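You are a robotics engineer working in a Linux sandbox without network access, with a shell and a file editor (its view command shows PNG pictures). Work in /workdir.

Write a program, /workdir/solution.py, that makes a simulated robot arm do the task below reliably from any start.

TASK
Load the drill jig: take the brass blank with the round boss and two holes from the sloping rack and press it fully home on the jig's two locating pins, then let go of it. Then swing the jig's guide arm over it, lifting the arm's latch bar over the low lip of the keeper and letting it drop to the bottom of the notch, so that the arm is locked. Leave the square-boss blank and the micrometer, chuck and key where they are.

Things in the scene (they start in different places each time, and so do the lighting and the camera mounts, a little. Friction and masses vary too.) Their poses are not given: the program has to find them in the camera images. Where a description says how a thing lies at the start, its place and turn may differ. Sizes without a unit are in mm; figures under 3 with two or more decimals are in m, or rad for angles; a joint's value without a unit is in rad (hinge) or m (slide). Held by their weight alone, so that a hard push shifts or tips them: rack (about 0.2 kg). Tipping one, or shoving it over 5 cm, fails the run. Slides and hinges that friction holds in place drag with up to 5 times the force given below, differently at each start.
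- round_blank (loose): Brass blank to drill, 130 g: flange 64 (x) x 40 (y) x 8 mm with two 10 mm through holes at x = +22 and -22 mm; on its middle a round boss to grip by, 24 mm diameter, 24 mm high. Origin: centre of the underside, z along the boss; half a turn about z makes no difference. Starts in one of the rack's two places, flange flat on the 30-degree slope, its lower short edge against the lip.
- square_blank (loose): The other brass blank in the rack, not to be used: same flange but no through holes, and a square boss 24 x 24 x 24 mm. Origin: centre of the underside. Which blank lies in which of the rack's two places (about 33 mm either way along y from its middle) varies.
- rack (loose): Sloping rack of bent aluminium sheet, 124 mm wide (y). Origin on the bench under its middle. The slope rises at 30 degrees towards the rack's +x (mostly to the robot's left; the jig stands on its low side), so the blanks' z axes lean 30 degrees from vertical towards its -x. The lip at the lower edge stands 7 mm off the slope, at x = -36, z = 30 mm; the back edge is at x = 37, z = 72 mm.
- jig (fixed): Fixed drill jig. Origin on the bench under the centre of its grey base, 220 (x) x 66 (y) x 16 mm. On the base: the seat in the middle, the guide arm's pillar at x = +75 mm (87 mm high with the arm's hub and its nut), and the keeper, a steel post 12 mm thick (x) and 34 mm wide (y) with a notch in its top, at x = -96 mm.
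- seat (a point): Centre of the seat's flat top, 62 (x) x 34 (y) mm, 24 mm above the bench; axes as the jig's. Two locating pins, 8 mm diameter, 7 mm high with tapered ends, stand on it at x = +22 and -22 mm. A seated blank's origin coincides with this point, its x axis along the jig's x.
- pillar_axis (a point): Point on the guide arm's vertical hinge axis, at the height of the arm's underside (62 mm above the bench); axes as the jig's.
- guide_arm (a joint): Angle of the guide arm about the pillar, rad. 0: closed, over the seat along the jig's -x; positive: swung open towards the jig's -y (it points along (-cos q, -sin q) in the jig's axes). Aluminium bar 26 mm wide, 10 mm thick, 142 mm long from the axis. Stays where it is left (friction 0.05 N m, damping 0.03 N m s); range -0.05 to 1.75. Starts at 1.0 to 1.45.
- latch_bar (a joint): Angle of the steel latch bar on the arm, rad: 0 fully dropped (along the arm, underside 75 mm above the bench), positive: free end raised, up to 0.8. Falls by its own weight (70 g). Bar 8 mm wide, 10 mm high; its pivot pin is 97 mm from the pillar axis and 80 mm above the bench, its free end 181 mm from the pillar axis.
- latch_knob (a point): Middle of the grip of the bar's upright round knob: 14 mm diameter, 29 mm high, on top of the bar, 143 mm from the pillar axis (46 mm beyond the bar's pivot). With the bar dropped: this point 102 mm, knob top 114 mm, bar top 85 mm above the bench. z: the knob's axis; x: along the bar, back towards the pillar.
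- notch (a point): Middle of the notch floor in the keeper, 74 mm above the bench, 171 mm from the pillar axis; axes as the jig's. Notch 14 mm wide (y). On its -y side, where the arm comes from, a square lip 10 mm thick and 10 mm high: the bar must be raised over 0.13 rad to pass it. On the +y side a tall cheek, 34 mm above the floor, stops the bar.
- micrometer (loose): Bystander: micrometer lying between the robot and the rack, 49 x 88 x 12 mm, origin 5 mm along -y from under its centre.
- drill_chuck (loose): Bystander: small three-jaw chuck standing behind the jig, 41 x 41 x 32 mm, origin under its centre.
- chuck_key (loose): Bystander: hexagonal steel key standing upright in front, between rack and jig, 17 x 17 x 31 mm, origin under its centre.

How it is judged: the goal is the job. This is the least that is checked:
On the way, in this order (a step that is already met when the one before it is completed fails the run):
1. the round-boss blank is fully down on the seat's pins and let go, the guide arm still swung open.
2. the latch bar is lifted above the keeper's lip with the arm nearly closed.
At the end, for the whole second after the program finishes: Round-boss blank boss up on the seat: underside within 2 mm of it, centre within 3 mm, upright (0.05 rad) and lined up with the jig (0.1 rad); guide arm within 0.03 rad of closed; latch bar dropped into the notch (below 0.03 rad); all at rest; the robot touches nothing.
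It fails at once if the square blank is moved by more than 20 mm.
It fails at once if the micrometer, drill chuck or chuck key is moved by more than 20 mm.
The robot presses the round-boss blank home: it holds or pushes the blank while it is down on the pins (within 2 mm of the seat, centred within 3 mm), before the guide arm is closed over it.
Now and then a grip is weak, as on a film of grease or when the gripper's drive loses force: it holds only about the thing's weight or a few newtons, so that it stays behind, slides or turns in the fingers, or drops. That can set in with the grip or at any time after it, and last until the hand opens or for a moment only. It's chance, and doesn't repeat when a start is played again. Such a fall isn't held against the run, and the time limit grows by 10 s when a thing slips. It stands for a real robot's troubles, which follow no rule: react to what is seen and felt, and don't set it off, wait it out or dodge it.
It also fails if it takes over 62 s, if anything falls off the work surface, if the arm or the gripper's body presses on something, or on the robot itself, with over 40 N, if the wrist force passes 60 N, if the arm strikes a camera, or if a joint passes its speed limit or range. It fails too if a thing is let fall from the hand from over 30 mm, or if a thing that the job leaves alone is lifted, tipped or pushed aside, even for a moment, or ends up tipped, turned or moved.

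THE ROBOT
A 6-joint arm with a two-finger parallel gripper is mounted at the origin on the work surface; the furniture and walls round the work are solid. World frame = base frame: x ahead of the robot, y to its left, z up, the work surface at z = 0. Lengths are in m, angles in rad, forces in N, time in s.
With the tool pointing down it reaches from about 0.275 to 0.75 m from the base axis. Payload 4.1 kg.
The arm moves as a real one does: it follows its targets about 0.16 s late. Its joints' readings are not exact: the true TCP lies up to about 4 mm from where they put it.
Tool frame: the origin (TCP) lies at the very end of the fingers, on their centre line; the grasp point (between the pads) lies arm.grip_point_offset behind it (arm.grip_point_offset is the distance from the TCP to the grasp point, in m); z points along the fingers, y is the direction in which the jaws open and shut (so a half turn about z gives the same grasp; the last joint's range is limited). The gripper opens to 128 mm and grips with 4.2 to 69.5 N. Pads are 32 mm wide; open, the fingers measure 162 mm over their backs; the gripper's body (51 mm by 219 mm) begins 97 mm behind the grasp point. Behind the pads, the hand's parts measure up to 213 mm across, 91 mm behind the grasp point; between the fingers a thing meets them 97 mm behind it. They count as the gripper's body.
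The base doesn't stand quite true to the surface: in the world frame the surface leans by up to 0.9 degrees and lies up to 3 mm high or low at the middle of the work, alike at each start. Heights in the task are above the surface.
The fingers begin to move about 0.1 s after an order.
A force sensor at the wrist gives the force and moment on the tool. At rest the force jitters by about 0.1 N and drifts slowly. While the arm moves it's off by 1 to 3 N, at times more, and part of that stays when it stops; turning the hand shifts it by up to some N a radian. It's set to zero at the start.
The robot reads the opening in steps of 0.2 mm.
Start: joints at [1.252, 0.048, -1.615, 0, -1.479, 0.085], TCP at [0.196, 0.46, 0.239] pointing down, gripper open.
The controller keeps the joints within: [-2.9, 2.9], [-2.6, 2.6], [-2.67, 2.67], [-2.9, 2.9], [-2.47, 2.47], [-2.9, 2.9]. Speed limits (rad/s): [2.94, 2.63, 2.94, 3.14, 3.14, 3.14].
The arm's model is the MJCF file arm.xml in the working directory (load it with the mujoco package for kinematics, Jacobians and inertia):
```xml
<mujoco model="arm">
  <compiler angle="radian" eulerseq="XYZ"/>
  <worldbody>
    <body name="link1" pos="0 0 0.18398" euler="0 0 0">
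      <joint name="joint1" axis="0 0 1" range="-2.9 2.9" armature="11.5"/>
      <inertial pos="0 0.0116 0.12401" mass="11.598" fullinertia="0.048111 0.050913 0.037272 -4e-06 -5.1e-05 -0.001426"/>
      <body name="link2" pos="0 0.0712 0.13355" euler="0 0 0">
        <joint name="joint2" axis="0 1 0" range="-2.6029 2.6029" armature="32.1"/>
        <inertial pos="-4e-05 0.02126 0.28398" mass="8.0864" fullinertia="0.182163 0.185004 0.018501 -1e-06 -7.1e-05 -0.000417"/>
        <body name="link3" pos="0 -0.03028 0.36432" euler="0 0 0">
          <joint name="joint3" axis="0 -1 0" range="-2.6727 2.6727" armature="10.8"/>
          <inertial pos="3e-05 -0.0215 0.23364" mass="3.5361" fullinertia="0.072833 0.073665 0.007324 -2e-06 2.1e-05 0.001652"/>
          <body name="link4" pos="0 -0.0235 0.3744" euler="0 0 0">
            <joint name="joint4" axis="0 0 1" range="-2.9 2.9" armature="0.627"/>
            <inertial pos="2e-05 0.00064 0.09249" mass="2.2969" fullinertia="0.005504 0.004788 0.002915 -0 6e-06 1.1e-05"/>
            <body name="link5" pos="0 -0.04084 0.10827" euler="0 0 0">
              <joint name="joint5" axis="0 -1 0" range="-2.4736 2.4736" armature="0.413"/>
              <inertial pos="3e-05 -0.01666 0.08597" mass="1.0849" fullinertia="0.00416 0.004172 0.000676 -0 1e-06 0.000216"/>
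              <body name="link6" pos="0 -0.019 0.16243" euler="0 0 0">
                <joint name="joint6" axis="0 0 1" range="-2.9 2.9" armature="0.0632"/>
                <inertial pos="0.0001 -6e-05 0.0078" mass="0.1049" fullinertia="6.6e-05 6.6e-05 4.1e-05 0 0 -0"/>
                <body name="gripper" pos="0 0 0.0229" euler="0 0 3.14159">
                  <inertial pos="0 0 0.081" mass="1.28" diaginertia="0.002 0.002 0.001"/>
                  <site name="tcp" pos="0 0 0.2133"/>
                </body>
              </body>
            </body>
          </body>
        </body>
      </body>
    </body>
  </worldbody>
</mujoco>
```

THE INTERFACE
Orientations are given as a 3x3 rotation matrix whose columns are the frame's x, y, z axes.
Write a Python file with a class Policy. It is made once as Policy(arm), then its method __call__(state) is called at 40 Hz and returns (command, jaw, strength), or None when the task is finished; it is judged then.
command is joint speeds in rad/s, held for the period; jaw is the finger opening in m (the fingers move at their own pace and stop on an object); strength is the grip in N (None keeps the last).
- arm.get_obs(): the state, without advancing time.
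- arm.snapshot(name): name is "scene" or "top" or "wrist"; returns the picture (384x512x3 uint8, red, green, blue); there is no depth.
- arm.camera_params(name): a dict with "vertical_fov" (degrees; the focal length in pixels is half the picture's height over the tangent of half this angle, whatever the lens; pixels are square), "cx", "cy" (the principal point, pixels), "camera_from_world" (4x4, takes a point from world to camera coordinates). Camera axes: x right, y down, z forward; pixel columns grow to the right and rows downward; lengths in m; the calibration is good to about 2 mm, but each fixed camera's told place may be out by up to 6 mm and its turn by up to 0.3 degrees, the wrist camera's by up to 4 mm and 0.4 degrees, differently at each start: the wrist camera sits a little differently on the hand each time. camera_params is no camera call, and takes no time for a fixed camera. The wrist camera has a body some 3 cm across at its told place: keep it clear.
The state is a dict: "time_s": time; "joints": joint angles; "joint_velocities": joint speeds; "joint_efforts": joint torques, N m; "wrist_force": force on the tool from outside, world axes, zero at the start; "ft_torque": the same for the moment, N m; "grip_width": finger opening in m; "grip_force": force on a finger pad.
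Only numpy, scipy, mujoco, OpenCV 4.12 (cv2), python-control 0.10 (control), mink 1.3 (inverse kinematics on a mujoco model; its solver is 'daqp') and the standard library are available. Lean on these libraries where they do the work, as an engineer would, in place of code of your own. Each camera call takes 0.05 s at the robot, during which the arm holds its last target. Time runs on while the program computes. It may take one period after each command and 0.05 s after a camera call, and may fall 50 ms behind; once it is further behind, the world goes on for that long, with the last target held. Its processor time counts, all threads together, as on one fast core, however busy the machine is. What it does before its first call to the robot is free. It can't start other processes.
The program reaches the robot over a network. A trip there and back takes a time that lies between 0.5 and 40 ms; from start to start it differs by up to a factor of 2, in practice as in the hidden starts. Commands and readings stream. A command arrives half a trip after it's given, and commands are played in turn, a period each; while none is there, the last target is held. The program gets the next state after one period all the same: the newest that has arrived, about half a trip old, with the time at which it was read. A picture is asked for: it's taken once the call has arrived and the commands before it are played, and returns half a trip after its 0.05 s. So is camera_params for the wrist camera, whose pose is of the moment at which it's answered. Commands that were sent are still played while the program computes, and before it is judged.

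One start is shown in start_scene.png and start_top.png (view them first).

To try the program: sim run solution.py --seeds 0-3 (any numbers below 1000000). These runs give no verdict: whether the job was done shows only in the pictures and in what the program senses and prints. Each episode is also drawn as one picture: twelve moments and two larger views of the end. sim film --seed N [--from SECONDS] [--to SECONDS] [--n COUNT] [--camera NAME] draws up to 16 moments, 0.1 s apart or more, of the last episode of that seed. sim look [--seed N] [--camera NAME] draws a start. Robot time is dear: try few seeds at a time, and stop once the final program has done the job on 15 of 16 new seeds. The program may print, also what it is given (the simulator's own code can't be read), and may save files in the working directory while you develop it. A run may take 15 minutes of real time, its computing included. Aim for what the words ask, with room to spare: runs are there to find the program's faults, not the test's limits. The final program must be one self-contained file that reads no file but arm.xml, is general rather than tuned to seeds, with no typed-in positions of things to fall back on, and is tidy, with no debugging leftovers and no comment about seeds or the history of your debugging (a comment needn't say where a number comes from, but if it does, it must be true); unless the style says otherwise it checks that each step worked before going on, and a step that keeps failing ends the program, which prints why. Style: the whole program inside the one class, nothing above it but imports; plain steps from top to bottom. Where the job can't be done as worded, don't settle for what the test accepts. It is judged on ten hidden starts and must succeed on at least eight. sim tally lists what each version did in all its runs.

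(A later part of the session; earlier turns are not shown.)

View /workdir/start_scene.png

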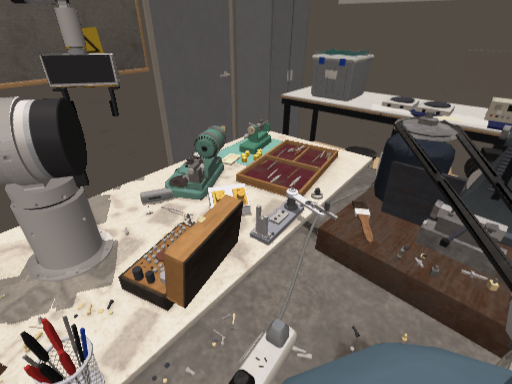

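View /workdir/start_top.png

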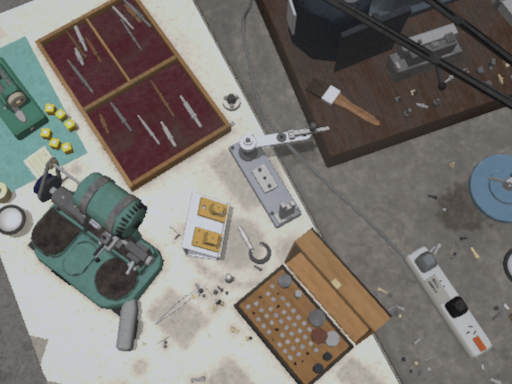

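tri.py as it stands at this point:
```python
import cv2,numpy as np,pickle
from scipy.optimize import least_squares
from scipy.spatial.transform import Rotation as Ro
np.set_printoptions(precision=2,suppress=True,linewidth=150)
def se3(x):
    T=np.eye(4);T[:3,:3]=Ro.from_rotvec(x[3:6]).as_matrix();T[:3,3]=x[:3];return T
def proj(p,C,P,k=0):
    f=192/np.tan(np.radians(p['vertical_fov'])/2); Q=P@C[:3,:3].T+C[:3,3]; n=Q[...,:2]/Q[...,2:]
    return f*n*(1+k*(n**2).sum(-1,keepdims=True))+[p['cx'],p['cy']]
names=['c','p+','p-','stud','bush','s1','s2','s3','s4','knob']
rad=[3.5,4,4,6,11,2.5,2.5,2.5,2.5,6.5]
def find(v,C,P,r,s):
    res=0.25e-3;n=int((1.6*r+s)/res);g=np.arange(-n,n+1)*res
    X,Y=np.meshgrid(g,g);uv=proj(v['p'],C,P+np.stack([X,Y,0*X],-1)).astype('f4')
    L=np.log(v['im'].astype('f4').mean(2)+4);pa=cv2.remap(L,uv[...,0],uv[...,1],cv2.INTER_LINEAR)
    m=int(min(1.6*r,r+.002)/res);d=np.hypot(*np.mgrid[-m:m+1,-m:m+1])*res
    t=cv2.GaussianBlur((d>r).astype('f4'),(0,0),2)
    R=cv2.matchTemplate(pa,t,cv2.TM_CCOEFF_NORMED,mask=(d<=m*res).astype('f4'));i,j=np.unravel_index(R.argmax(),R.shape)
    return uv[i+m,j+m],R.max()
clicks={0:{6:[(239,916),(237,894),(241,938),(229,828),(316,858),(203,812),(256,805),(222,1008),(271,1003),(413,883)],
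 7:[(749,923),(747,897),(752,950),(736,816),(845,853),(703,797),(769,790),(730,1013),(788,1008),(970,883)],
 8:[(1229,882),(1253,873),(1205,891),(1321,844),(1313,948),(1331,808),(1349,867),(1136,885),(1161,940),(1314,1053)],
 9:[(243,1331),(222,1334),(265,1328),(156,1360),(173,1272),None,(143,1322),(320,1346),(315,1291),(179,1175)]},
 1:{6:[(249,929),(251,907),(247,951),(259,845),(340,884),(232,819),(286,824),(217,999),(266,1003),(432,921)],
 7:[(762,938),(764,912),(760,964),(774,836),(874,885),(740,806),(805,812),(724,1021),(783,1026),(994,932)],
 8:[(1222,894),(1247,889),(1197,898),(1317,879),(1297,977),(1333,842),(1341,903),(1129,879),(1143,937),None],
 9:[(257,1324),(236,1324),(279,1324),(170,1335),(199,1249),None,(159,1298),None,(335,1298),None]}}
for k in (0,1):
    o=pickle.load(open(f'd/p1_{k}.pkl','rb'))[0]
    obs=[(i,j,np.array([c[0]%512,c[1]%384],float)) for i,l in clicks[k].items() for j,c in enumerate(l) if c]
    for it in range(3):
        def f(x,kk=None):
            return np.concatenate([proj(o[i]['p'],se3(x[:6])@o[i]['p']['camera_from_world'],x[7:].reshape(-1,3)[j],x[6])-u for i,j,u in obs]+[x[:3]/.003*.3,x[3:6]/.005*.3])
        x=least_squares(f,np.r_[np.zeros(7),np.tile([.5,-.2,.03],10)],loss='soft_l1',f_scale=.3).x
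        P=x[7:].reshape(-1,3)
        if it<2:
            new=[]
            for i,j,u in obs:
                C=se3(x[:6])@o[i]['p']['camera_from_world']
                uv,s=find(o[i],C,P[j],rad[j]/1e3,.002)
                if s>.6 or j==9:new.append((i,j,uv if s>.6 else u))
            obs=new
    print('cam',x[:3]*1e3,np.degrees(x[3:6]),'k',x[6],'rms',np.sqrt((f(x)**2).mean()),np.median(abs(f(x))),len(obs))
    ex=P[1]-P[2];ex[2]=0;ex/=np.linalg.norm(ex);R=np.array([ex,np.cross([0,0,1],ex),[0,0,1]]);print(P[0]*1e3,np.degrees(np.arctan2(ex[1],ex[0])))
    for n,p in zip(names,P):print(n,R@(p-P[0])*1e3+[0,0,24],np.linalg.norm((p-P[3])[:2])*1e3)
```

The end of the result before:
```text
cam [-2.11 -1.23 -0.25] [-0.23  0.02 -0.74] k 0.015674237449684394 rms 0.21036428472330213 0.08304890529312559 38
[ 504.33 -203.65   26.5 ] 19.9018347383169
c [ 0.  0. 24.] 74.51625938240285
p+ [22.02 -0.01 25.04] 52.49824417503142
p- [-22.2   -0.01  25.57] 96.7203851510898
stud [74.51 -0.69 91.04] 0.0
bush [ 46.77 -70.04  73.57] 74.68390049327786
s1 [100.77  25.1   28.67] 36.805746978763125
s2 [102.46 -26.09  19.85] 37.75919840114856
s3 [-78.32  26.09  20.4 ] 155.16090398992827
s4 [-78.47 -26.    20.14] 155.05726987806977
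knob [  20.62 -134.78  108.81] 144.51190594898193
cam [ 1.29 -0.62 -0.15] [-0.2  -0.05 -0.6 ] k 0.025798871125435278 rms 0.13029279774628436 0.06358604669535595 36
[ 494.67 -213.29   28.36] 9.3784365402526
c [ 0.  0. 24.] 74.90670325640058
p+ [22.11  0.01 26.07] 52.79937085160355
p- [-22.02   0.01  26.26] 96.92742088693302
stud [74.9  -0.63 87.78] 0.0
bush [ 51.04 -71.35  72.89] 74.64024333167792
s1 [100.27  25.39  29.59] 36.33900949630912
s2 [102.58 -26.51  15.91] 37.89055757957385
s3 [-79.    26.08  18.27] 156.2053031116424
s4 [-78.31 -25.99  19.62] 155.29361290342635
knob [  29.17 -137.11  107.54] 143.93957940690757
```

```bash
cd /workdir; for s in $(seq 4 27); do sim look --seed $s --camera top; sim look --seed $s --camera wrist; done | tail -2; cat > t.py <<'E'
import cv2,numpy as np,pickle
np.set_printoptions(precision=3,suppress=True,linewidth=150)
def ray(p,u):
    f=192/np.tan(np.radians(p['vertical_fov'])/2);W=np.linalg.inv(p['camera_from_world']);d=W[:3,:3]@[(u[0]-p['cx'])/f,(u[1]-p['cy'])/f,1];return W[:3,3],d/np.linalg.norm(d)
def tri(*r):
    A=sum(np.eye(3)-np.outer(d,d) for o,d in r);return np.linalg.solve(A,sum((np.eye(3)-np.outer(d,d))@o for o,d in r))
o,l=pickle.load(open('d/p1_0.pkl','rb'))
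print('lid',tri(ray(o[0]['p'],(318,219)),ray(o[1]['p'],(750-512,197))),tri(ray(o[0]['p'],(402,300)),ray(o[1]['p'],(692-512,262))))
print('lathe',tri(ray(o[0]['p'],(125,200)),ray(o[1]['p'],(718-512,124))))
p=pickle.load(open('d/p0_0.pkl','rb'))['wrist'][1]
M=np.array([[ 0.0004,-0.9755,-0.2198,0.07],[1,0.0005,-0.0002,0.0176],[0.0003,-0.2198,0.9755,-0.1937],[0,0,0,1]])
f=192/np.tan(np.radians(p['vertical_fov'])/2)
R=[];V=[]
for i in [2,5,8,11]+list(range(14,61,2)):
    im=cv2.imread(f'pics/look_{i}.png');g=im.astype('f4').mean(2)
    c=[]
    for u0,sg in((97,1),(335,-1)):
        v0=215;w=g[v0-16:v0+16,u0-16:u0+17];m=w<.5*np.percentile(w,80)
        vv,uu=np.nonzero(m);k=np.argmax(sg*uu-vv);c0=np.array([[[uu[k]+u0-16,vv[k]+v0-16]]],'f4')
        c.append(cv2.cornerSubPix(g,c0,(3,3),(-1,-1),(3,30,.01))[0,0])
    c=np.array(c);z=f*.1284/np.linalg.norm(c[1]-c[0]);m=c.mean(0);P=M@[(m[0]-p['cx'])/f*z,(m[1]-p['cy'])/f*z,z,1]
    R.append(np.r_[P[:3]*1e3,np.degrees(np.arctan2(*(c[1]-c[0])[::-1]))]);print(c.ravel(),R[-1])
    V.append(np.hstack([cv2.resize(im[int(a[1])-12:int(a[1])+13,int(a[0])-12:int(a[0])+13],None,fx=6,fy=6,interpolation=0) for a in c]))
print(np.mean(R,0),np.std(R,0))
cv2.imwrite('m.png',np.vstack([np.hstack(V[4*i:4*i+4]) for i in range(4)]))
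# lag
t=np.array([s['time_s'] for s,q in l[1:]]);q=np.array([q for s,q in l[1:]]);j=np.array([s['joints'] for s,q in l[1:]])
for k in range(70,175,8):print(t[k],q[k,0],j[k,0],(q[k,0]-j[k,0])/((q[k,0]-q[k-6,0])/.15+1e-9))
E
python t.py
```

View /workdir/m.png

```text
picture: /workdir/pics/look_59.png
picture: /workdir/pics/look_60.png
lid [ 0.368 -0.271  0.165] [ 0.176 -0.378  0.155]
lathe [0.476 0.077 0.235]
[ 98.07  215.398 336.28  214.345] [14.285  1.666 -2.738 -0.253]
[ 91.959 214.871 329.086 213.402] [14.418 -2.009 -1.781 -0.355]
[ 98.722 214.391 335.134 215.662] [13.78   1.411 -1.304  0.308]
[ 94.657 211.473 335.239 211.517] [16.592  0.634 -4.223  0.011]
[ 99.141 208.427 333.07  207.373] [16.998  0.786  1.598 -0.258]
[ 98.734 204.531 336.347 204.306] [19.655  1.821 -1.015 -0.054]
[ 97.127 213.664 337.37  212.501] [15.69   1.84  -4.144 -0.277]
[ 93.735 212.447 333.473 211.517] [16.149 -0.145 -3.615 -0.222]
[ 94.213 212.738 332.342 213.551] [15.174 -0.441 -2.469  0.196]
[ 99.201 210.445 338.117 210.3  ] [16.808  2.51  -2.768 -0.035]
[ 93.159 213.638 328.195 213.568] [14.207 -2.099 -0.006 -0.017]
[101.007 215.479 336.186 215.602] [13.211  2.237 -0.355  0.03 ]
[ 94.    209.484 334.4   209.766] [17.525  0.221 -3.861  0.067]
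[100.181 211.374 339.265 211.334] [16.332  3.092 -3.018 -0.01 ]
[ 98.058 213.464 336.247 213.279] [15.069  1.652 -2.541 -0.044]
[ 88.245 211.326 328.129 211.393] [16.505 -3.034 -3.657  0.016]
[ 95.131 215.414 333.987 215.428] [14.147  0.303 -3.319  0.003]
[ 94.224 207.594 335.297 208.412] [18.515  0.568 -4.201  0.194]
[ 95.711 215.346 336.121 216.597] [14.222  1.14  -4.615  0.298]
[ 92.976 211.545 330.258 212.588] [15.547 -1.404 -1.658  0.252]
[ 96.145 211.539 335.146 211.504] [16.225  0.897 -2.973 -0.008]
[ 96.944 208.375 335.118 208.46 ] [17.67   1.045 -1.942  0.02 ]
[ 99.026 212.564 334.43  211.903] [15.025  1.232 -0.145 -0.161]
[ 96.141 214.594 336.405 214.881] [14.831  1.321 -4.354  0.068]
[ 90.977 204.474 328.218 204.609] [19.509 -2.503 -0.729  0.033]
[ 92.071 214.472 329.186 213.576] [14.474 -1.952 -1.755 -0.217]
[ 95.165 216.514 332.234 217.619] [12.857 -0.292 -2.081  0.267]
[103.187 209.548 338.296 209.506] [16.398  3.402  0.425 -0.01 ]
[15.779  0.496 -2.259 -0.006] [1.718 1.666 1.596 0.176]
1.8917 1.1147532105283715 1.1458025287680245 0.1521548301180664
2.0917 1.1022728338155094 1.1100145052081964 0.18121416068186993
2.2917 1.0972558443281077 1.1030574640096795 0.17486175340719798
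2.4917 1.059544018598047 1.092068172092381 0.15022933286501633
2.6917 0.9660299524208177 1.0408082768054359 0.14755217149300737
2.8917 0.8053879068222777 0.9324481801288679 0.15020005339248993
3.0917 0.5879211671672915 0.7583286280518186 0.15281459686485205
3.2917 0.358099037632191 0.5357008446812922 0.15561667732354498
3.4917 0.17037247275004697 0.31308756172348634 0.1583422571772157
3.6917 0.05063544633591531 0.13949370860359972 0.160210427927726
3.8917 -0.0047175437674838675 0.0339744285392489 0.1610700866929002
4.0917 -0.016096368916557916 -0.00907623269394282 0.18983654013513251
4.2917 -0.016114544609166732 -0.013967733684967234 -2146810.9241994987
4.4917 -0.016114544609166732 -0.014349869832582856 -1764674.776583876
```

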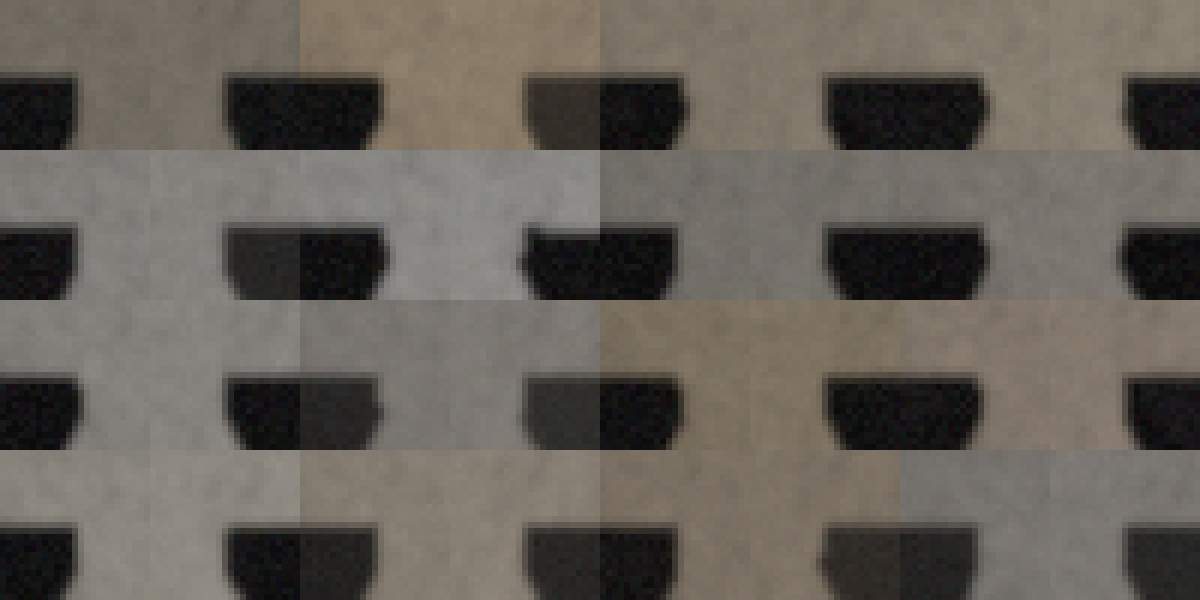

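```bash
cd /workdir; cat > solution.py <<'E'
from types import SimpleNamespace

import cv2
import mink
import mujoco
import numpy as np
from scipy.optimize import least_squares
from scipy.spatial.transform import Rotation


class Policy:
    """Loads the round-boss blank on the drill jig, then closes and latches the guide arm.

    The job is a generator: every `yield` hands one control period's command to the robot.
    Poses are 4x4 matrices in the world frame; units are m, rad, N and s.
    """

    PERIOD = 0.025
    JOINT_SPEED = 2.0
    TRIES = 4
    TRAVEL_HEIGHT = 0.31                # over the clutter on the bench
    CLEAR_HEIGHT = 0.135                # over every part of the jig
    PAD_CORNER = (0.016, 0.0, -0.002)   # tool frame, midway between the pad corners the camera sees

    # The blank, in its own frame.
    FLANGE = np.array([0.032, 0.020])   # half sizes
    FLANGE_TOP = 0.008
    BOSS_TOP = 0.032
    BOSS_RADIUS = 0.012
    HOLE_X = 0.022
    HOLE_RADIUS = 0.005
    GRIP_HEIGHT = 0.013                 # of the fingertips when they hold the boss
    SLOPE = np.radians(30)

    # The jig, in its own frame. Marks are dark discs: x, y, z, radius.
    SEAT_HEIGHT = 0.024
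    PILLAR_X = 0.075
    JIG_MARKS = np.array([
        [0.075, 0.0, 0.087, 0.006],                                     # stud on the pillar
        [0.0, 0.0, 0.024, 0.0035],                                      # hole in the seat
        [0.022, 0.0, 0.027, 0.004], [-0.022, 0.0, 0.027, 0.004],        # pins
        [0.102, 0.026, 0.018, 0.0035], [0.102, -0.026, 0.018, 0.0035],  # screws
        [-0.078, 0.026, 0.018, 0.0035], [-0.078, -0.026, 0.018, 0.0035]])
    BUSH_HEIGHT = 0.074                 # the drill bush is over the seat when the arm is closed
    BUSH_RADIUS = 0.011
    LATCH_PIVOT = (-0.097, 0.0, 0.080)  # from the foot of the pillar, arm closed
    KNOB_GRIP = (-0.044, 0.0, 0.012)    # fingertips, from the latch pivot
    LATCH_LIFT = 0.28
    LIP_START = 0.125                   # arm angles between which the bar is over the lip
    LIP_END = 0.0175

    def __init__(self, arm):
        self.arm = arm
        self.kinematics = mink.Configuration(mujoco.MjModel.from_xml_path("arm.xml"))
        self.tool_task = mink.FrameTask("tcp", "site", position_cost=1.0, orientation_cost=0.3)
        self.state = None
        self.target = None      # joint target: the sum of the speeds sent
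        self.jaw, self.strength = 0.128, 20.0
        self.mount = None       # wrist camera in the tool frame
        self.jig = None
        self.steps = self.job()

    def __call__(self, state):
        self.state = state
        try:
            return next(self.steps, None)
        except RuntimeError as reason:
            print(f"Stopped at {self.state['time_s']:.1f} s: {reason}")
            return None

    # ------------------------------------------------------------------ the job

    def job(self):
        self.target = np.array(self.state["joints"])
        self.calibrate_wrist_camera()
        overview = self.snapshot("top")
        rack = self.find_rack(overview)
        self.jig = self.search_jig(overview, rack[:2, 3], 0.3, 0.002, np.arange(0, 360, 2))
        yield from self.measure_jig()

        blank = yield from self.find_blank(rack)
        for _ in range(self.TRIES):
            if (yield from self.pick_blank(blank)) and (yield from self.seat_blank()):
                break
            blank = yield from self.find_lost_blank()
        else:
            raise RuntimeError("the blank could not be seated on the pins")

        angle = yield from self.measure_guide_arm()
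        for _ in range(self.TRIES):
            yield from self.close_guide_arm(angle)
            angle = yield from self.measure_guide_arm()
            if abs(angle) < self.LIP_END:
                break
            self.report(f"the guide arm stands at {angle:.3f} rad, outside the notch")
        else:
            raise RuntimeError("the guide arm could not be latched")
        self.report(f"done: blank seated, guide arm latched at {angle:.3f} rad")

    def measure_jig(self):
        """Fits the jig's pose, and the wrist camera's turn, to a high and a low view."""
        yield from self.rise_to(self.TRAVEL_HEIGHT)
        yield from self.travel(self.hand_at(self.jig, -0.02, 0.05, self.TRAVEL_HEIGHT - 0.02))
        high = yield from self.look()
        yaw = np.degrees(np.arctan2(self.jig[1, 0], self.jig[0, 0]))
        self.jig = self.search_jig(high, self.jig[:2, 3], 0.14, 0.001, yaw + np.arange(-8, 8.1, 0.5))
        self.fit_jig([high])
        yield from self.travel(self.hand_at(self.jig, -0.025, 0.0, self.CLEAR_HEIGHT))
        low = yield from self.look()
        self.fit_jig([high, low])
        self.fit_jig([high, low])

    def find_blank(self, rack):
        """Looks square on at the rack's slope and returns the round-boss blank's pose."""
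        for back in (0.025, 0.045, 0.005):
            yield from self.travel(self.hand_at(rack, -back, 0.0, 0.13))
            blank = self.detect_blank((yield from self.look()), rack)
            if blank is not None:
                return blank
        raise RuntimeError("the round-boss blank is not to be seen in the rack")

    def find_lost_blank(self):
        """Looks down from round about the hand's place for the blank, wherever it came to lie."""
        x, y = (np.linalg.inv(self.jig) @ self.tool_pose(self.target))[:2, 3]
        self.jaw = 0.05
        yield from self.rise_to(self.CLEAR_HEIGHT)
        self.jaw = 0.128
        for dx, dy in ((-0.03, 0.0), (0.0, -0.06), (-0.07, -0.04), (0.04, 0.02)):
            yield from self.travel(self.hand_at(self.jig, x + dx, y + dy, 0.2))
            blank = self.detect_blank((yield from self.look()), self.jig @ self.pose(z=0.02))
            if blank is not None:
                return blank
        raise RuntimeError("the blank is lost, or does not lie boss up")

    def pick_blank(self, blank):
        """Grips the boss across the flange's width and lifts the blank along its axis."""
        self.jaw = 0.07
        yield from self.travel(self.hand_at(blank, 0.0, 0.0, 0.085))
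        blank = self.detect_blank((yield from self.look()), blank)
        if blank is None:
            return self.report("the blank is not to be seen from close by")
        self.jaw = 0.044
        yield from self.travel(self.hand_at(blank, 0.0, 0.0, 0.045))
        if not (yield from self.move(self.hand_at(blank, 0.0, 0.0, self.GRIP_HEIGHT), 0.04, 6.0)):
            yield from self.travel(self.hand_at(blank, 0.0, 0.0, 0.085))
            return self.report("the fingers met something on the way to the boss")
        if (yield from self.grip(2 * self.BOSS_RADIUS, 40.0)):
            yield from self.move(self.hand_at(blank, 0.002, 0.0, self.GRIP_HEIGHT + 0.04), 0.06)
        return self.holds(2 * self.BOSS_RADIUS) or self.report("the blank stayed behind")

    def seat_blank(self):
        """Carries the blank to the seat, presses it home, lets go and checks the result."""
        seat = self.jig @ self.pose(z=self.SEAT_HEIGHT)
        grasp = self.hand_at(np.eye(4), 0.0, 0.0, self.GRIP_HEIGHT)     # hand in the blank's frame
        if (np.linalg.inv(seat) @ self.tool_pose(self.target))[1, 3] > 0.08:
            yield from self.move(seat @ self.pose(y=0.06, z=0.05) @ grasp, 0.15)
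        yield from self.move(seat @ self.pose(z=0.04) @ grasp, 0.12)

        home = False
        for dx, dy in 0.0018 * np.array([(0, 0), (0, 0), (1, 0), (-1, 0), (0, 1), (0, -1)]):
            for _ in range(3):
                view = yield from self.look()
                if not self.holds(2 * self.BOSS_RADIUS):
                    return self.report("the blank slipped out of the fingers")
                blank = self.detect_blank(view, view.hand @ np.linalg.inv(grasp))
                if blank is not None:
                    grasp = np.linalg.inv(blank) @ view.hand
                start = seat @ self.pose(dx, dy, 0.012) @ grasp
                yield from self.move(start, 0.04)
                if np.linalg.norm(start[:3, 3] - view.hand[:3, 3]) < 0.004:
                    break
            yield from self.press(0.018)
            gap = (np.linalg.inv(seat) @ self.tool_pose() @ np.linalg.inv(grasp))[2, 3]
            home = gap < 0.0035
            if home:
                break
            self.report(f"the blank stands {1000 * gap:.1f} mm above the seat")
            yield from self.move(start, 0.04, np.inf)
        if not home:
            raise RuntimeError("the blank does not go down on the pins")

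        held = self.holds(2 * self.BOSS_RADIUS)
        yield from self.release(0.046)
        yield from self.move(self.hand_at(seat, 0.0, 0.0, 0.05), 0.08)
        self.jaw = 0.07
        yield from self.travel(self.hand_at(seat, 0.0, 0.0, 0.08))
        blank = self.detect_blank((yield from self.look()), seat)
        if not held or blank is None:
            return self.report("the blank was lost at the seat")
        error = np.linalg.inv(seat) @ blank
        seated = (np.linalg.norm(error[:2, 3]) < 0.0025 and abs(error[2, 3]) < 0.0045
                  and Rotation.from_matrix(error[:3, :3]).magnitude() < 0.08)
        return seated or self.report("the blank does not lie flat on the seat")

    def measure_guide_arm(self):
        """Returns the guide arm's angle, seen from above the jig."""
        yield from self.rise_to(self.CLEAR_HEIGHT)
        self.jaw = 0.128
        for x in (-0.06, -0.03, -0.08):
            yield from self.travel(self.hand_at(self.jig, x, -0.02, self.CLEAR_HEIGHT + 0.01))
            angle = self.detect_guide_arm((yield from self.look()))
            if angle is not None:
                return angle
        raise RuntimeError("the guide arm is not to be seen")

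    def close_guide_arm(self, angle):
        """Raises the latch bar by its knob, swings the arm shut and drops the bar in the notch."""
        rest = 0.13 if self.LIP_END < angle < self.LIP_START - 0.01 else 0.0    # bar lying on the lip
        self.jaw = 0.04
        yield from self.travel(self.pose(z=0.04) @ self.knob_hand(angle, rest))
        reached = yield from self.move(self.knob_hand(angle, rest), 0.04, 6.0)
        if not reached or not (yield from self.grip(0.014, 20.0)):
            self.report("the fingers missed the knob")
        else:
            near = min(angle, self.LIP_START + 0.04)
            legs = [((angle, rest), (angle, self.LATCH_LIFT), 0.8, 20.0),
                    ((angle, self.LATCH_LIFT), (near, self.LATCH_LIFT), 0.4 + 1.8 * (angle - near), 20.0),
                    ((near, self.LATCH_LIFT), (0.0, self.LATCH_LIFT), 2.4, 10.0),
                    ((0.0, self.LATCH_LIFT), (0.0, 0.05), 1.2, 10.0)]
            for begin, end, duration, limit in legs:
                def path(u):
                    return self.knob_hand(*(np.array(begin) * (1 - u) + np.array(end) * u))
                free = yield from self.follow(path, duration, limit)
                yield from self.wait(0.15)
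                if not free or not self.holds(0.014):
                    self.report("the latch bar met something or slipped")
                    break
        yield from self.release(0.036)

    # ------------------------------------------------------------------ motion

    def travel(self, goal):
        """A move through free space."""
        if not (yield from self.move(goal)):
            raise RuntimeError("the hand ran into something")

    def rise_to(self, height):
        goal = self.tool_pose(self.target)
        if goal[2, 3] < height:
            goal[2, 3] = height
            yield from self.travel(goal)

    def move(self, goal, speed=0.3, limit=20.0):
        """Straight move at a mean speed; False if a force over the limit ended it."""
        start = self.tool_pose(self.target)
        shift = goal[:3, 3] - start[:3, 3]
        turn = Rotation.from_matrix(start[:3, :3].T @ goal[:3, :3]).as_rotvec()
        distance, angle = np.linalg.norm(shift), np.linalg.norm(turn)
        duration = max(distance / speed, np.sqrt(distance / 0.25), angle / 0.8, np.sqrt(angle), 0.15)
        return (yield from self.follow(lambda u: self.pose(*shift * u) @ start @ self.pose(turn=turn * u),
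                                       duration, limit))

    def follow(self, path, duration, limit):
        """Runs smoothly along path(0..1); halts, returning False, if the force changes by the limit."""
        unloaded = np.array(self.state["wrist_force"])
        count = int(np.ceil(duration / self.PERIOD))
        for u in np.arange(1, count + 1) / count:
            if np.linalg.norm(self.state["wrist_force"] - unloaded) > limit:
                yield self.command(self.tool_pose())
                return False
            yield self.command(path((1 - np.cos(np.pi * u)) / 2))
        return True

    def press(self, depth, force=12.0):
        """Feeds the hand down the jig's axis, giving way sideways, until it bears on something."""
        yield from self.wait(0.2)
        unloaded = np.array(self.state["wrist_force"])
        goal, axes = self.tool_pose(self.target), self.jig[:3, :3]
        fed = bearing = 0.0
        for _ in range(int(5.0 / self.PERIOD)):
            felt = axes.T @ (self.state["wrist_force"] - unloaded)
            bearing = bearing + self.PERIOD if felt[2] > 0.7 * force else 0.0
            if bearing > 0.4 or fed > depth:
                break
            sideways = 0.0002 * (felt[:2] - np.clip(felt[:2], -1.5, 1.5))
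            down = 0.007 if felt[2] < 3.0 else 0.0002 * (force - felt[2])
            fed += down * self.PERIOD
            goal[:3, 3] += axes @ np.append(sideways, -down) * self.PERIOD
            yield self.command(goal)

    def grip(self, width, strength):
        yield from self.wait(0.2)
        self.jaw, self.strength = 0.0, strength
        yield from self.wait(0.3)
        for _ in range(40):
            before = self.state["grip_width"]
            yield from self.wait(0.1)
            if abs(self.state["grip_width"] - before) < 0.0003:
                break
        return self.holds(width)

    def holds(self, width):
        return abs(self.state["grip_width"] - width) < 0.004

    def release(self, opening):
        self.jaw = opening
        for _ in range(40):
            yield from self.wait(self.PERIOD)
            if self.state["grip_width"] > opening - 0.004:
                break

    def wait(self, duration):
        for _ in range(round(duration / self.PERIOD)):
            yield np.zeros(6), self.jaw, self.strength

    def command(self, goal):
        """The joint speeds that bring the target to a tool pose in one period."""
        self.kinematics.update(self.target)
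        self.tool_task.set_target(mink.SE3.from_matrix(goal))
        for _ in range(2):
            step = mink.solve_ik(self.kinematics, [self.tool_task], 1.0, "daqp", damping=1e-6)
            self.kinematics.integrate_inplace(step, 1.0)
        speeds = (self.kinematics.q - self.target) / self.PERIOD
        speeds /= max(1.0, np.abs(speeds).max() / self.JOINT_SPEED)
        self.target = self.target + speeds * self.PERIOD
        return speeds, self.jaw, self.strength

    def report(self, text):
        print(f"{self.state['time_s']:.1f} s: {text}")
        return False

    # ------------------------------------------------------------------ geometry

    @staticmethod
    def pose(x=0.0, y=0.0, z=0.0, turn=(0.0, 0.0, 0.0)):
        matrix = np.eye(4)
        matrix[:3, :3] = cv2.Rodrigues(np.array(turn, float))[0]
        matrix[:3, 3] = x, y, z
        return matrix

    @staticmethod
    def apply(pose, points):
        return points @ pose[:3, :3].T + pose[:3, 3]

    def tool_pose(self, joints=None):
        self.kinematics.update(np.array(self.state["joints"] if joints is None else joints))
        return self.kinematics.get_transform_frame_to_world("tcp", "site").as_matrix()

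    def hand_at(self, frame, x, y, z):
        """The hand at a point of a frame, pointing down its z axis, jaws along its y axis."""
        return frame @ self.pose(x, y, z, (np.pi, 0, 0))

    def guide_arm_frame(self, angle):
        return self.jig @ self.pose(self.PILLAR_X, turn=(0, 0, angle))

    def knob_hand(self, angle, lift):
        bar = self.guide_arm_frame(angle) @ self.pose(*self.LATCH_PIVOT, turn=(0, lift, 0))
        return self.hand_at(bar, *self.KNOB_GRIP)

    # ------------------------------------------------------------------ cameras

    def look(self):
        """Lets the arm and the fingers come to rest, then takes a wrist picture."""
        yield from self.wait(0.25)
        for _ in range(30):
            before = self.state["grip_width"]
            yield from self.wait(2 * self.PERIOD)
            if (np.abs(self.state["joint_velocities"]).max() < 0.008
                    and abs(self.state["grip_width"] - before) < 0.0005):
                break
        return self.snapshot("wrist")

    def snapshot(self, name):
        told = self.arm.camera_params(name)
        image = self.arm.snapshot(name).astype(np.float32)
        self.state = self.arm.get_obs()
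        return SimpleNamespace(
            image=image, shade=np.log(image.mean(axis=2) + 4), on_hand=name == "wrist",
            focal=image.shape[0] / 2 / np.tan(np.radians(told["vertical_fov"]) / 2),
            centre=np.array([told["cx"], told["cy"]]), told=np.linalg.inv(told["camera_from_world"]),
            hand=self.tool_pose(), opening=self.state["grip_width"])

    def camera(self, view):
        return view.hand @ self.mount if view.on_hand else view.told

    def project(self, view, points):
        local = self.apply(np.linalg.inv(self.camera(view)), points)
        return view.focal * local[..., :2] / local[..., 2:] + view.centre

    def back_project(self, view, pixels, frame, heights=0.0):
        """Where the pixels' rays cross planes z = height of a frame, as x and y in that frame."""
        camera = np.linalg.inv(frame) @ self.camera(view)
        rays = (pixels - view.centre) / view.focal @ camera[:3, :2].T + camera[:3, 2]
        drop = np.asarray(heights)[..., None, None] - camera[2, 3]
        return camera[:2, 3] + drop * rays[:, :2] / rays[:, 2:]

    def hidden(self, view, pixels):
        """Which pixels may show the fingers or the gripper's body."""
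        tip, root = self.back_project(view, pixels, view.hand, [0.0, -0.08])
        aside = np.maximum(np.abs(tip[:, 1]), np.abs(root[:, 1])) > view.opening / 2 - 0.002
        return (tip[:, 0] < -0.037) | (aside & (tip[:, 0] < 0.020))

    def calibrate_wrist_camera(self):
        """Corrects the camera's place on the hand from the corners of the open pads."""
        view = self.snapshot("wrist")
        self.mount = np.linalg.inv(view.hand) @ view.told
        grey = view.image.mean(axis=2)
        corners = []
        for side in (-1, 1):
            corner = np.add(self.PAD_CORNER, (0, side * view.opening / 2, 0))
            u, v = self.project(view, self.apply(view.hand, corner)).astype(int) - 16
            window = grey[v:v + 33, u:u + 33]
            rows, columns = np.nonzero(window < 0.6 * np.percentile(window, 75))
            if len(rows) == 0:
                raise RuntimeError("the fingertips are not to be seen")
            best = np.argmin(side * columns + rows)
            guess = np.float32([[[u + columns[best], v + rows[best]]]])
            corners.append(cv2.cornerSubPix(grey, guess, (3, 3), (-1, -1), (3, 30, 0.01))[0, 0])
        depth = view.focal * view.opening / np.linalg.norm(corners[1] - corners[0])
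        seen = depth * np.append((np.mean(corners, axis=0) - view.centre) / view.focal, 1.0)
        error = self.PAD_CORNER - self.apply(self.mount, seen)
        if np.linalg.norm(error) > 0.012:
            raise RuntimeError("the fingertips are not where the wrist camera should see them")
        self.mount[:3, 3] += error

    # ------------------------------------------------------------------ seeing the jig

    def disc_scores(self, view, centre, radius, reach, step):
        """Correlation with a dark disc, on a level grid [y, x] round a point."""
        rim = int(np.ceil((radius + 0.0025) / step))
        count = round(reach / step) + rim
        y, x = np.mgrid[-count:count + 1, -count:count + 1] * step
        pixels = self.project(view, centre + np.dstack([x, y, 0 * x])).astype(np.float32)
        patch = cv2.remap(view.shade, pixels, None, cv2.INTER_LINEAR, borderMode=cv2.BORDER_REPLICATE)
        distance = np.hypot(*np.mgrid[-rim:rim + 1, -rim:rim + 1])
        weight = (distance <= rim + 0.5) / np.sum(distance <= rim + 0.5)
        disc = np.clip((distance * step - radius) / max(step, 0.001), -1, 1)
        disc -= np.sum(weight * disc)
        disc /= np.sqrt(np.sum(weight * disc ** 2))
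        variance = cv2.filter2D(patch ** 2, -1, weight) - cv2.filter2D(patch, -1, weight) ** 2
        scores = cv2.filter2D(patch, -1, weight * disc) / np.sqrt(variance + 0.06 ** 2)
        return scores[rim:-rim, rim:-rim]

    def find_disc(self, view, centre, radius, reach=0.004, step=0.00025):
        """The middle of the dark disc near a point, or None."""
        scores = self.disc_scores(view, centre, radius, reach, step)
        _, best, _, place = cv2.minMaxLoc(scores)
        offset = np.array(place) * step - reach
        if best < 0.55 or np.abs(offset).max() > reach - step:
            return None
        return centre + np.append(offset, 0.0)

    def search_jig(self, view, centre, reach, step, yaws):
        """The level pose at which most of the jig's marks fall on dark discs."""
        maps = {}
        for z, radius in {tuple(mark[2:]) for mark in self.JIG_MARKS}:
            scores = self.disc_scores(view, np.append(centre, z), radius, reach, step)
            maps[z, radius] = cv2.dilate(np.maximum(scores, 0), np.ones((3, 3), np.uint8))
        margin = int(0.11 / step)
        size = len(scores) - 2 * margin
        found = []
        for yaw in np.radians(yaws):
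            turned = self.apply(self.pose(turn=(0, 0, yaw)), self.JIG_MARKS[:, :3])
            cells = np.rint(turned[:, :2] / step).astype(int) + margin
            total = sum(maps[tuple(mark[2:])][j:j + size, i:i + size]
                        for mark, (i, j) in zip(self.JIG_MARKS, cells))
            _, best, _, place = cv2.minMaxLoc(cv2.blur(total, (3, 3)))
            found.append((best / len(cells), yaw, *(centre + (np.array(place) + margin) * step - reach)))
        best, yaw, x, y = max(found)
        if best < 0.35:
            raise RuntimeError("the jig is not to be seen")
        return self.pose(x, y, turn=(0, 0, yaw))

    def fit_jig(self, views):
        """Adjusts the jig's pose and the camera's turn about the pads to the marks in wrist views."""
        seen = []
        for view in views:
            discs = [self.find_disc(view, self.apply(self.jig, mark[:3]), mark[3]) for mark in self.JIG_MARKS]
            found = [i for i, disc in enumerate(discs) if disc is not None]
            if len(found) < 4:
                raise RuntimeError("too few of the jig's marks are to be seen")
            seen.append((view, self.JIG_MARKS[found, :3], self.project(view, np.array([discs[i] for i in found]))))
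        jig, mount, pads = self.jig, self.mount, self.pose(*self.PAD_CORNER)

        def residuals(x):
            self.jig = jig @ self.pose(*x[:3], x[3:6])
            self.mount = pads @ self.pose(turn=x[6:]) @ np.linalg.inv(pads) @ mount
            errors = [self.project(view, self.apply(self.jig, marks)) - pixels for view, marks, pixels in seen]
            priors = [self.jig[:2, 2] / 0.012, self.jig[2, 3:] / 0.005, x[6:] / 0.008]
            return np.concatenate([np.vstack(errors).ravel() / 0.3, *priors])

        residuals(least_squares(residuals, np.zeros(9), loss="soft_l1", x_scale=0.001).x)

    def detect_guide_arm(self, view):
        """The arm's angle from the pillar's stud and the drill bush, or None."""
        bush = np.array([-self.PILLAR_X, 0.0, self.BUSH_HEIGHT])
        pillar = self.apply(self.jig, np.array([self.PILLAR_X, 0.0, self.BUSH_HEIGHT]))
        scores = self.disc_scores(view, pillar, self.BUSH_RADIUS, 0.08, 0.001)
        places = np.array([self.apply(self.guide_arm_frame(q), bush) for q in np.arange(-0.06, 1.76, 0.01)])
        columns, rows = np.rint((places - pillar)[:, :2].T / 0.001).astype(int) + 80
        bush = self.find_disc(view, places[np.argmax(scores[rows, columns])], self.BUSH_RADIUS)
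        stud = self.find_disc(view, self.apply(self.jig, self.JIG_MARKS[0, :3]), self.JIG_MARKS[0, 3])
        if bush is None or stud is None:
            return None
        x, y, _ = self.jig[:3, :3].T @ (stud - bush)
        return np.arctan2(y, x)

    # ------------------------------------------------------------------ seeing the blanks

    def brass_patches(self, view, zoom):
        """Brass-coloured patches as (outline, holes), each a list of pixels, to 1/zoom pixel."""
        image = cv2.resize(view.image, None, fx=zoom, fy=zoom, interpolation=cv2.INTER_LINEAR)
        red, green, blue = cv2.split(image)
        mask = (red - blue > 0.33 * (red + blue) + 6) & (green - blue > 0.4 * (red - blue))
        contours, tree = cv2.findContours(mask.astype(np.uint8), cv2.RETR_CCOMP, cv2.CHAIN_APPROX_NONE)
        if tree is None:
            return []
        parents = tree[0, :, 3]

        def pixels(i):
            return (contours[i][:, 0].astype(np.float32) + 0.5) / zoom - 0.5
        return [(pixels(i), [pixels(j) for j in np.flatnonzero(parents == i) if len(contours[j]) > 3 * zoom])
                for i in np.flatnonzero(parents < 0) if len(contours[i]) > 40 * zoom]

    def find_rack(self, view):
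        """The frame of the rack's slope, from the two blanks lying side by side on it."""
        height = 0.058
        blanks = []
        for outline, _ in self.brass_patches(view, 2):
            points = self.back_project(view, outline, np.eye(4), height).astype(np.float32)
            middle, sides, _ = cv2.minAreaRect(points)
            misfit = np.abs(np.sort(sides) - (0.041, 0.057)).sum()
            if misfit < 0.03 and 0.275 < np.hypot(*middle) < 0.75:
                blanks.append((misfit, np.array(middle)))
        pairs = [(misfit_a + misfit_b + 2 * abs(np.linalg.norm(a - b) - 0.066), *(a + b) / 2, *(a - b))
                 for misfit_a, a in blanks for misfit_b, b in blanks
                 if a[0] > b[0] and abs(np.linalg.norm(a - b) - 0.066) < 0.015]
        if not pairs:
            raise RuntimeError("the rack with its two blanks is not to be seen")
        _, x, y, across_x, across_y = min(pairs)
        yaw = np.arctan2(across_x, -across_y)       # uphill is towards the robot's left
        return self.pose(x, y, height, (0, 0, yaw)) @ self.pose(turn=(0, -self.SLOPE, 0)) @ self.pose(z=-0.01)

    def detect_blank(self, view, guess):
        """The round-boss blank's pose in a wrist view, or None; the guess gives rough height and lean."""
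        fits = []
        for outline, holes in self.brass_patches(view, 3):
            def flat(pixels):
                return self.back_project(view, pixels, guess, self.FLANGE_TOP).astype(np.float32)
            areas = [cv2.contourArea(flat(hole)) for hole in holes]
            if not 6e-4 < cv2.contourArea(flat(outline)) < 4.5e-3 or max(areas, default=0) < 2.2e-5:
                continue
            middle = np.array(cv2.minAreaRect(flat(outline))[0])
            along = flat(holes[np.argmax(areas)]).mean(axis=0) - middle
            start = guess @ self.pose(*middle, turn=(0, 0, np.arctan(along[1] / along[0])))
            edge = np.vstack([outline, *(hole for hole, area in zip(holes, areas) if area >= 2.2e-5)])[::4]
            edge = edge[~self.hidden(view, edge)]
            dots = [hole.mean(axis=0) for hole, area in zip(holes, areas) if area < 2.2e-5]
            dots.sort(key=lambda dot: np.linalg.norm(flat(dot[None]) - middle))
            fits += [self.fit_blank(view, edge, dot, start) for dot in dots[:2] if len(edge) > 40]
        misfit, blank = min(fits, key=lambda fit: fit[0], default=(np.inf, None))
        return blank if misfit < 0.0006 and blank[2, 2] > 0.6 else None

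    def fit_blank(self, view, edge, dot, start):
        """Fits the blank to its silhouette and the centre mark on its boss; returns (misfit, pose)."""
        def distances(blank):
            flange = np.abs(self.back_project(view, edge, blank, np.linspace(0, self.FLANGE_TOP, 3)))
            boss = self.back_project(view, edge, blank, np.linspace(self.FLANGE_TOP, self.BOSS_TOP, 7))
            in_hole = self.HOLE_RADIUS - np.linalg.norm(flange - (self.HOLE_X, 0), axis=2)
            off_flange = np.maximum((flange - self.FLANGE).max(axis=2), in_hole).min(axis=0)
            off_boss = np.linalg.norm(boss, axis=2).min(axis=0) - self.BOSS_RADIUS
            return np.minimum(off_flange, off_boss)

        def residuals(x):
            blank = start @ self.pose(*x[:3], x[3:])
            off_centre = self.back_project(view, dot[None], blank, self.BOSS_TOP)[0]
            return np.concatenate([distances(blank), np.tile(off_centre, 20)])

        x = np.zeros(6)
        for scale in (0.003, 0.0003):
            x = least_squares(residuals, x, loss="soft_l1", f_scale=scale, x_scale=[1, 1, 3, 30, 30, 30],
                              ftol=1e-3, gtol=None, max_nfev=25).x
        return np.abs(residuals(x)).mean(), start @ self.pose(*x[:3], x[3:])
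E
cat > off.py <<'E'
import cv2,numpy as np,pickle,time
from solution import Policy
from scipy.spatial.transform import Rotation as Ro
np.set_printoptions(precision=2,suppress=True,linewidth=150)
class Arm:
    def camera_params(s,n): return s.p
    def snapshot(s,n): return s.im
    def get_obs(s): return s.st
def mk(): a=Arm(); return Policy(a)
def load(P,o): P.arm.p,P.arm.im,P.arm.st=o['p'],o['im'],o['st']; return P.snapshot(o['c'])
def fmt(T): return np.r_[T[:3,3]*1e3,Ro.from_matrix(T[:3,:3]).as_euler('ZYX',degrees=True)]
if __name__=='__main__':
  p0=pickle.load(open('d/p0_0.pkl','rb'))
  o=pickle.load(open('d/p1_0.pkl','rb'))[0]
  V=[]
  for i in [1,4,7,10]+list(range(13,61,2)):
    P=mk();im=cv2.imread(f'pics/look_{i}.png');v=load(P,dict(o[0],im=im[...,::-1]))
    t=time.process_time()
    try:
        r=P.find_rack(v);j=P.search_jig(v,r[:2,3],.3,.002,np.arange(0,360,2));print(i,fmt(r),fmt(j),time.process_time()-t)
        for u in P.project(v,P.apply(j,P.JIG_MARKS[:,:3])):cv2.circle(im,tuple(np.rint(u).astype(int)),1,(0,0,255),-1)
        for u in P.project(v,P.apply(r,np.array([[0,.033,.01],[0,-.033,.01],[.04,0,0]]))):cv2.circle(im,tuple(np.rint(u).astype(int)),2,(255,0,0),-1)
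    except RuntimeError as e: print(i,e)
    V.append(im[90:290,140:360])
  cv2.imwrite('m.png',np.vstack([np.hstack(V[7*i:7*i+7]) for i in range(4)]))
  for k,l in((0,5),(1,2)):
    o=pickle.load(open(f'd/p1_{k}.pkl','rb'))[0];P=mk()
    load(P,dict(o[0],c='wrist',p=p0['wrist'][1],im=cv2.imread(f'pics/look_{l}.png')[...,::-1]));P.calibrate_wrist_camera();print(fmt(P.mount))
    v=load(P,o[0]);r=P.find_rack(v);P.jig=P.search_jig(v,r[:2,3],.3,.002,np.arange(0,360,2));print(fmt(r),fmt(P.jig))
    a,b=load(P,o[6]),load(P,o[7]);t=time.process_time()
    P.jig=P.search_jig(a,P.jig[:2,3],.14,.001,fmt(P.jig)[3]+np.arange(-8,8,.5));print(fmt(P.jig))
    for vs in([a],[a,b],[a,b]):P.fit_jig(vs);print(fmt(P.jig),fmt(P.mount),time.process_time()-t)
    print([P.detect_guide_arm(load(P,o[i])) for i in (6,7,8,9)])
    for i in (2,3,4,5,6,7):
      for g in (r,P.jig@P.pose(z=.02)):
        v=load(P,o[i]);t=time.process_time();B=P.detect_blank(v,g);print(i,B is not None and fmt(B),time.process_time()-t)
E
python off.py
```

View /workdir/m.png

```text
1 [435.03 -81.56  49.34  52.25 -30.     0.  ] [ 459.03 -227.56    0.      6.      0.      0.  ] 0.07923349300000004
4 [501.51 -45.65  49.34  68.79 -30.     0.  ] [ 501.51 -193.65    0.     20.      0.      0.  ] 0.06851938099999999
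7 [477.03 -48.31  49.34  51.71 -30.    -0.  ] [ 497.03 -184.31    0.      8.      0.      0.  ] 0.06091676300000004
10 [501.75 -63.27  49.34  58.35 -30.     0.  ] [ 465.75 -197.27    0.     12.      0.      0.  ] 0.06788527700000002
13 [416.83 -64.1   49.34  49.47 -30.     0.  ] [ 474.83 -214.1     0.     10.      0.      0.  ] 0.06082907300000007
15 [469.29 -54.7   49.34  63.41 -30.     0.  ] [ 471.29 -180.7     0.     10.      0.      0.  ] 0.06623879599999993
17 the rack with its two blanks is not to be seen
19 [496.97 -50.84  49.34  94.23 -30.     0.  ] [ 498.97 -172.84    0.     16.      0.      0.  ] 0.05671545500000019
21 [475.85 -54.11  49.34  75.7  -30.     0.  ] [ 465.85 -182.11    0.     18.      0.      0.  ] 0.06503668399999984
23 [456.25 -86.85  49.34  78.19 -30.     0.  ] [ 494.25 -238.85    0.     12.      0.      0.  ] 0.06596047800000004
25 [468.04 -23.81  49.34 103.72 -30.     0.  ] [ 506.04 -213.81    0.     12.      0.      0.  ] 0.061715611999999975
27 [465.04 -84.57  49.34  62.44 -30.    -0.  ] [ 443.04 -226.57    0.      4.      0.      0.  ] 0.06145514899999993
29 [437.51 -84.02  49.34  78.52 -30.     0.  ] [ 487.51 -200.02    0.      6.      0.      0.  ] 0.06704708000000004
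31 the rack with its two blanks is not to be seen
33 [493.76 -60.53  49.34  74.14 -30.     0.  ] [ 453.76 -210.53    0.     14.      0.      0.  ] 0.057101983999999995
35 the rack with its two blanks is not to be seen
37 [ 484.52 -120.45   49.34   90.05  -30.      0.  ] [ 488.52 -234.45    0.      8.      0.      0.  ] 0.054776253
39 [462.34 -51.64  49.34  88.48 -30.     0.  ] [ 510.34 -241.64    0.     10.      0.      0.  ] 0.06657880600000032
41 [534.64 -79.89  49.34  70.71 -30.     0.  ] [ 476.64 -223.89    0.      4.      0.      0.  ] 0.05999475200000015
43 the rack with its two blanks is not to be seen
45 [400.03 -92.42  49.34  68.92 -30.     0.  ] [ 484.03 -196.42    0.     16.      0.      0.  ] 0.06327025300000022
47 the rack with its two blanks is not to be seen
49 [487.52 -82.85  49.34  74.11 -30.     0.  ] [ 465.52 -218.85    0.     12.      0.      0.  ] 0.05653809199999982
51 [484.39 -17.67  49.34  87.75 -30.     0.  ] [ 492.39 -157.67    0.      8.      0.      0.  ] 0.061690709999999704
53 [ 503.44 -113.17   49.34   67.37  -30.     -0.  ] [ 481.44 -241.17    0.     10.      0.      0.  ] 0.07042659499999981
55 the rack with its two blanks is not to be seen
57 the rack with its two blanks is not to be seen
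59 [535.64 -38.1   49.34  66.92 -30.     0.  ] [ 507.64 -200.1     0.     10.      0.      0.  ] 0.062109638999999994
[  71.37   19.54 -193.2    89.98   -0.02  -12.7 ]
[501.48 -45.63  49.34  68.8  -30.     0.  ] [ 501.48 -193.63    0.     20.      0.      0.  ]
[ 505.48 -202.63    0.     20.5     0.      0.  ]
[ 505.48 -203.1     3.76   20.6     0.14    0.6 ] [  71.11   18.77 -193.35   89.98    0.21  -12.62] 0.09536254
[ 506.4  -202.32    3.91   20.7    -0.07    0.66] [  70.09   19.36 -193.58   89.97    0.04  -12.31] 0.14554000799999978
[ 506.49 -202.38    4.33   20.69   -0.25    0.61] [  70.02   19.32 -193.61   89.97    0.05  -12.29] 0.19401966399999981
[np.float64(1.1798014816640687), np.float64(1.183244394724732), np.float64(1.1898713801988139), np.float64(1.183503061614661)]
2 False 0.06596035899999997
2 False 0.07573404900000025
3 [476.93 -41.74  43.42  69.42 -30.45   0.2 ] 0.0929935460000002
3 [476.93 -41.74  43.42  69.42 -30.45   0.2 ] 0.135168744
4 [476.72 -42.72  45.4   69.59 -30.24   0.33] 0.03665013100000003
4 [476.72 -42.72  45.4   69.59 -30.24   0.33] 0.04270151000000011
5 [476.67 -42.78  45.88  69.62 -30.27   0.29] 0.03677158000000036
5 [476.67 -42.78  45.88  69.62 -30.27   0.29] 0.039909415999999975
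6 [474.82 -40.95  43.06  69.14 -30.52   0.86] 0.03499490999999999
6 [474.82 -40.95  43.06  69.14 -30.52   0.86] 0.039493573000000115
7 False 0.04256025999999968
7 False 0.04139616600000018
[  71.51   15.88 -192.25   89.97   -0.02  -12.7 ]
[463.34 -66.72  49.34  56.18 -30.     0.  ] [ 499.34 -212.72    0.     10.      0.      0.  ]
[ 494.34 -211.72    0.      9.5     0.      0.  ]
[ 495.32 -212.25    4.29    9.84    0.12    0.39] [  71.38   15.35 -192.33   89.97    0.14  -12.66] 0.09666305099999928
[ 496.64 -212.23    4.4     9.85   -0.11    0.33] [  70.17   15.09 -192.7    89.98    0.22  -12.3 ] 0.1473931499999992
[ 496.67 -212.18    4.28    9.87   -0.18    0.31] [  70.11   15.14 -192.71   89.97    0.2   -12.28] 0.195194635
[np.float64(1.2455732051632484), np.float64(1.2456906188067696), np.float64(1.2429366458727973), np.float64(1.2430539498073117)]
2 [486.69 -93.6   24.01  56.83 -31.51   0.85] 0.07323582400000017
2 [486.69 -93.6   24.01  56.82 -31.51   0.85] 0.049206966999999935
3 [488.78 -86.48  40.45  57.25 -31.35  -0.16] 0.04028818799999989
3 [488.78 -86.48  40.45  57.25 -31.35  -0.16] 0.04538477200000024
4 [488.56 -87.37  43.22  57.16 -31.66  -0.16] 0.21117940400000013
4 [488.56 -87.37  43.22  57.16 -31.66  -0.16] 0.04626582499999987
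5 [488.36 -89.34  50.17  57.99 -28.29  -1.54] 0.16287836600000016
5 [488.36 -89.34  50.17  57.99 -28.29  -1.54] 0.04052569799999972
6 [485.84 -85.24  39.98  57.07 -30.91  -0.17] 0.04356134799999989
6 [485.84 -85.25  39.98  57.07 -30.91  -0.17] 0.04495361100000039
7 [485.85 -85.53  42.71  56.95 -30.53   0.02] 0.03723301499999998
7 [485.85 -85.53  42.71  56.95 -30.53   0.02] 0.0403632570000001
```

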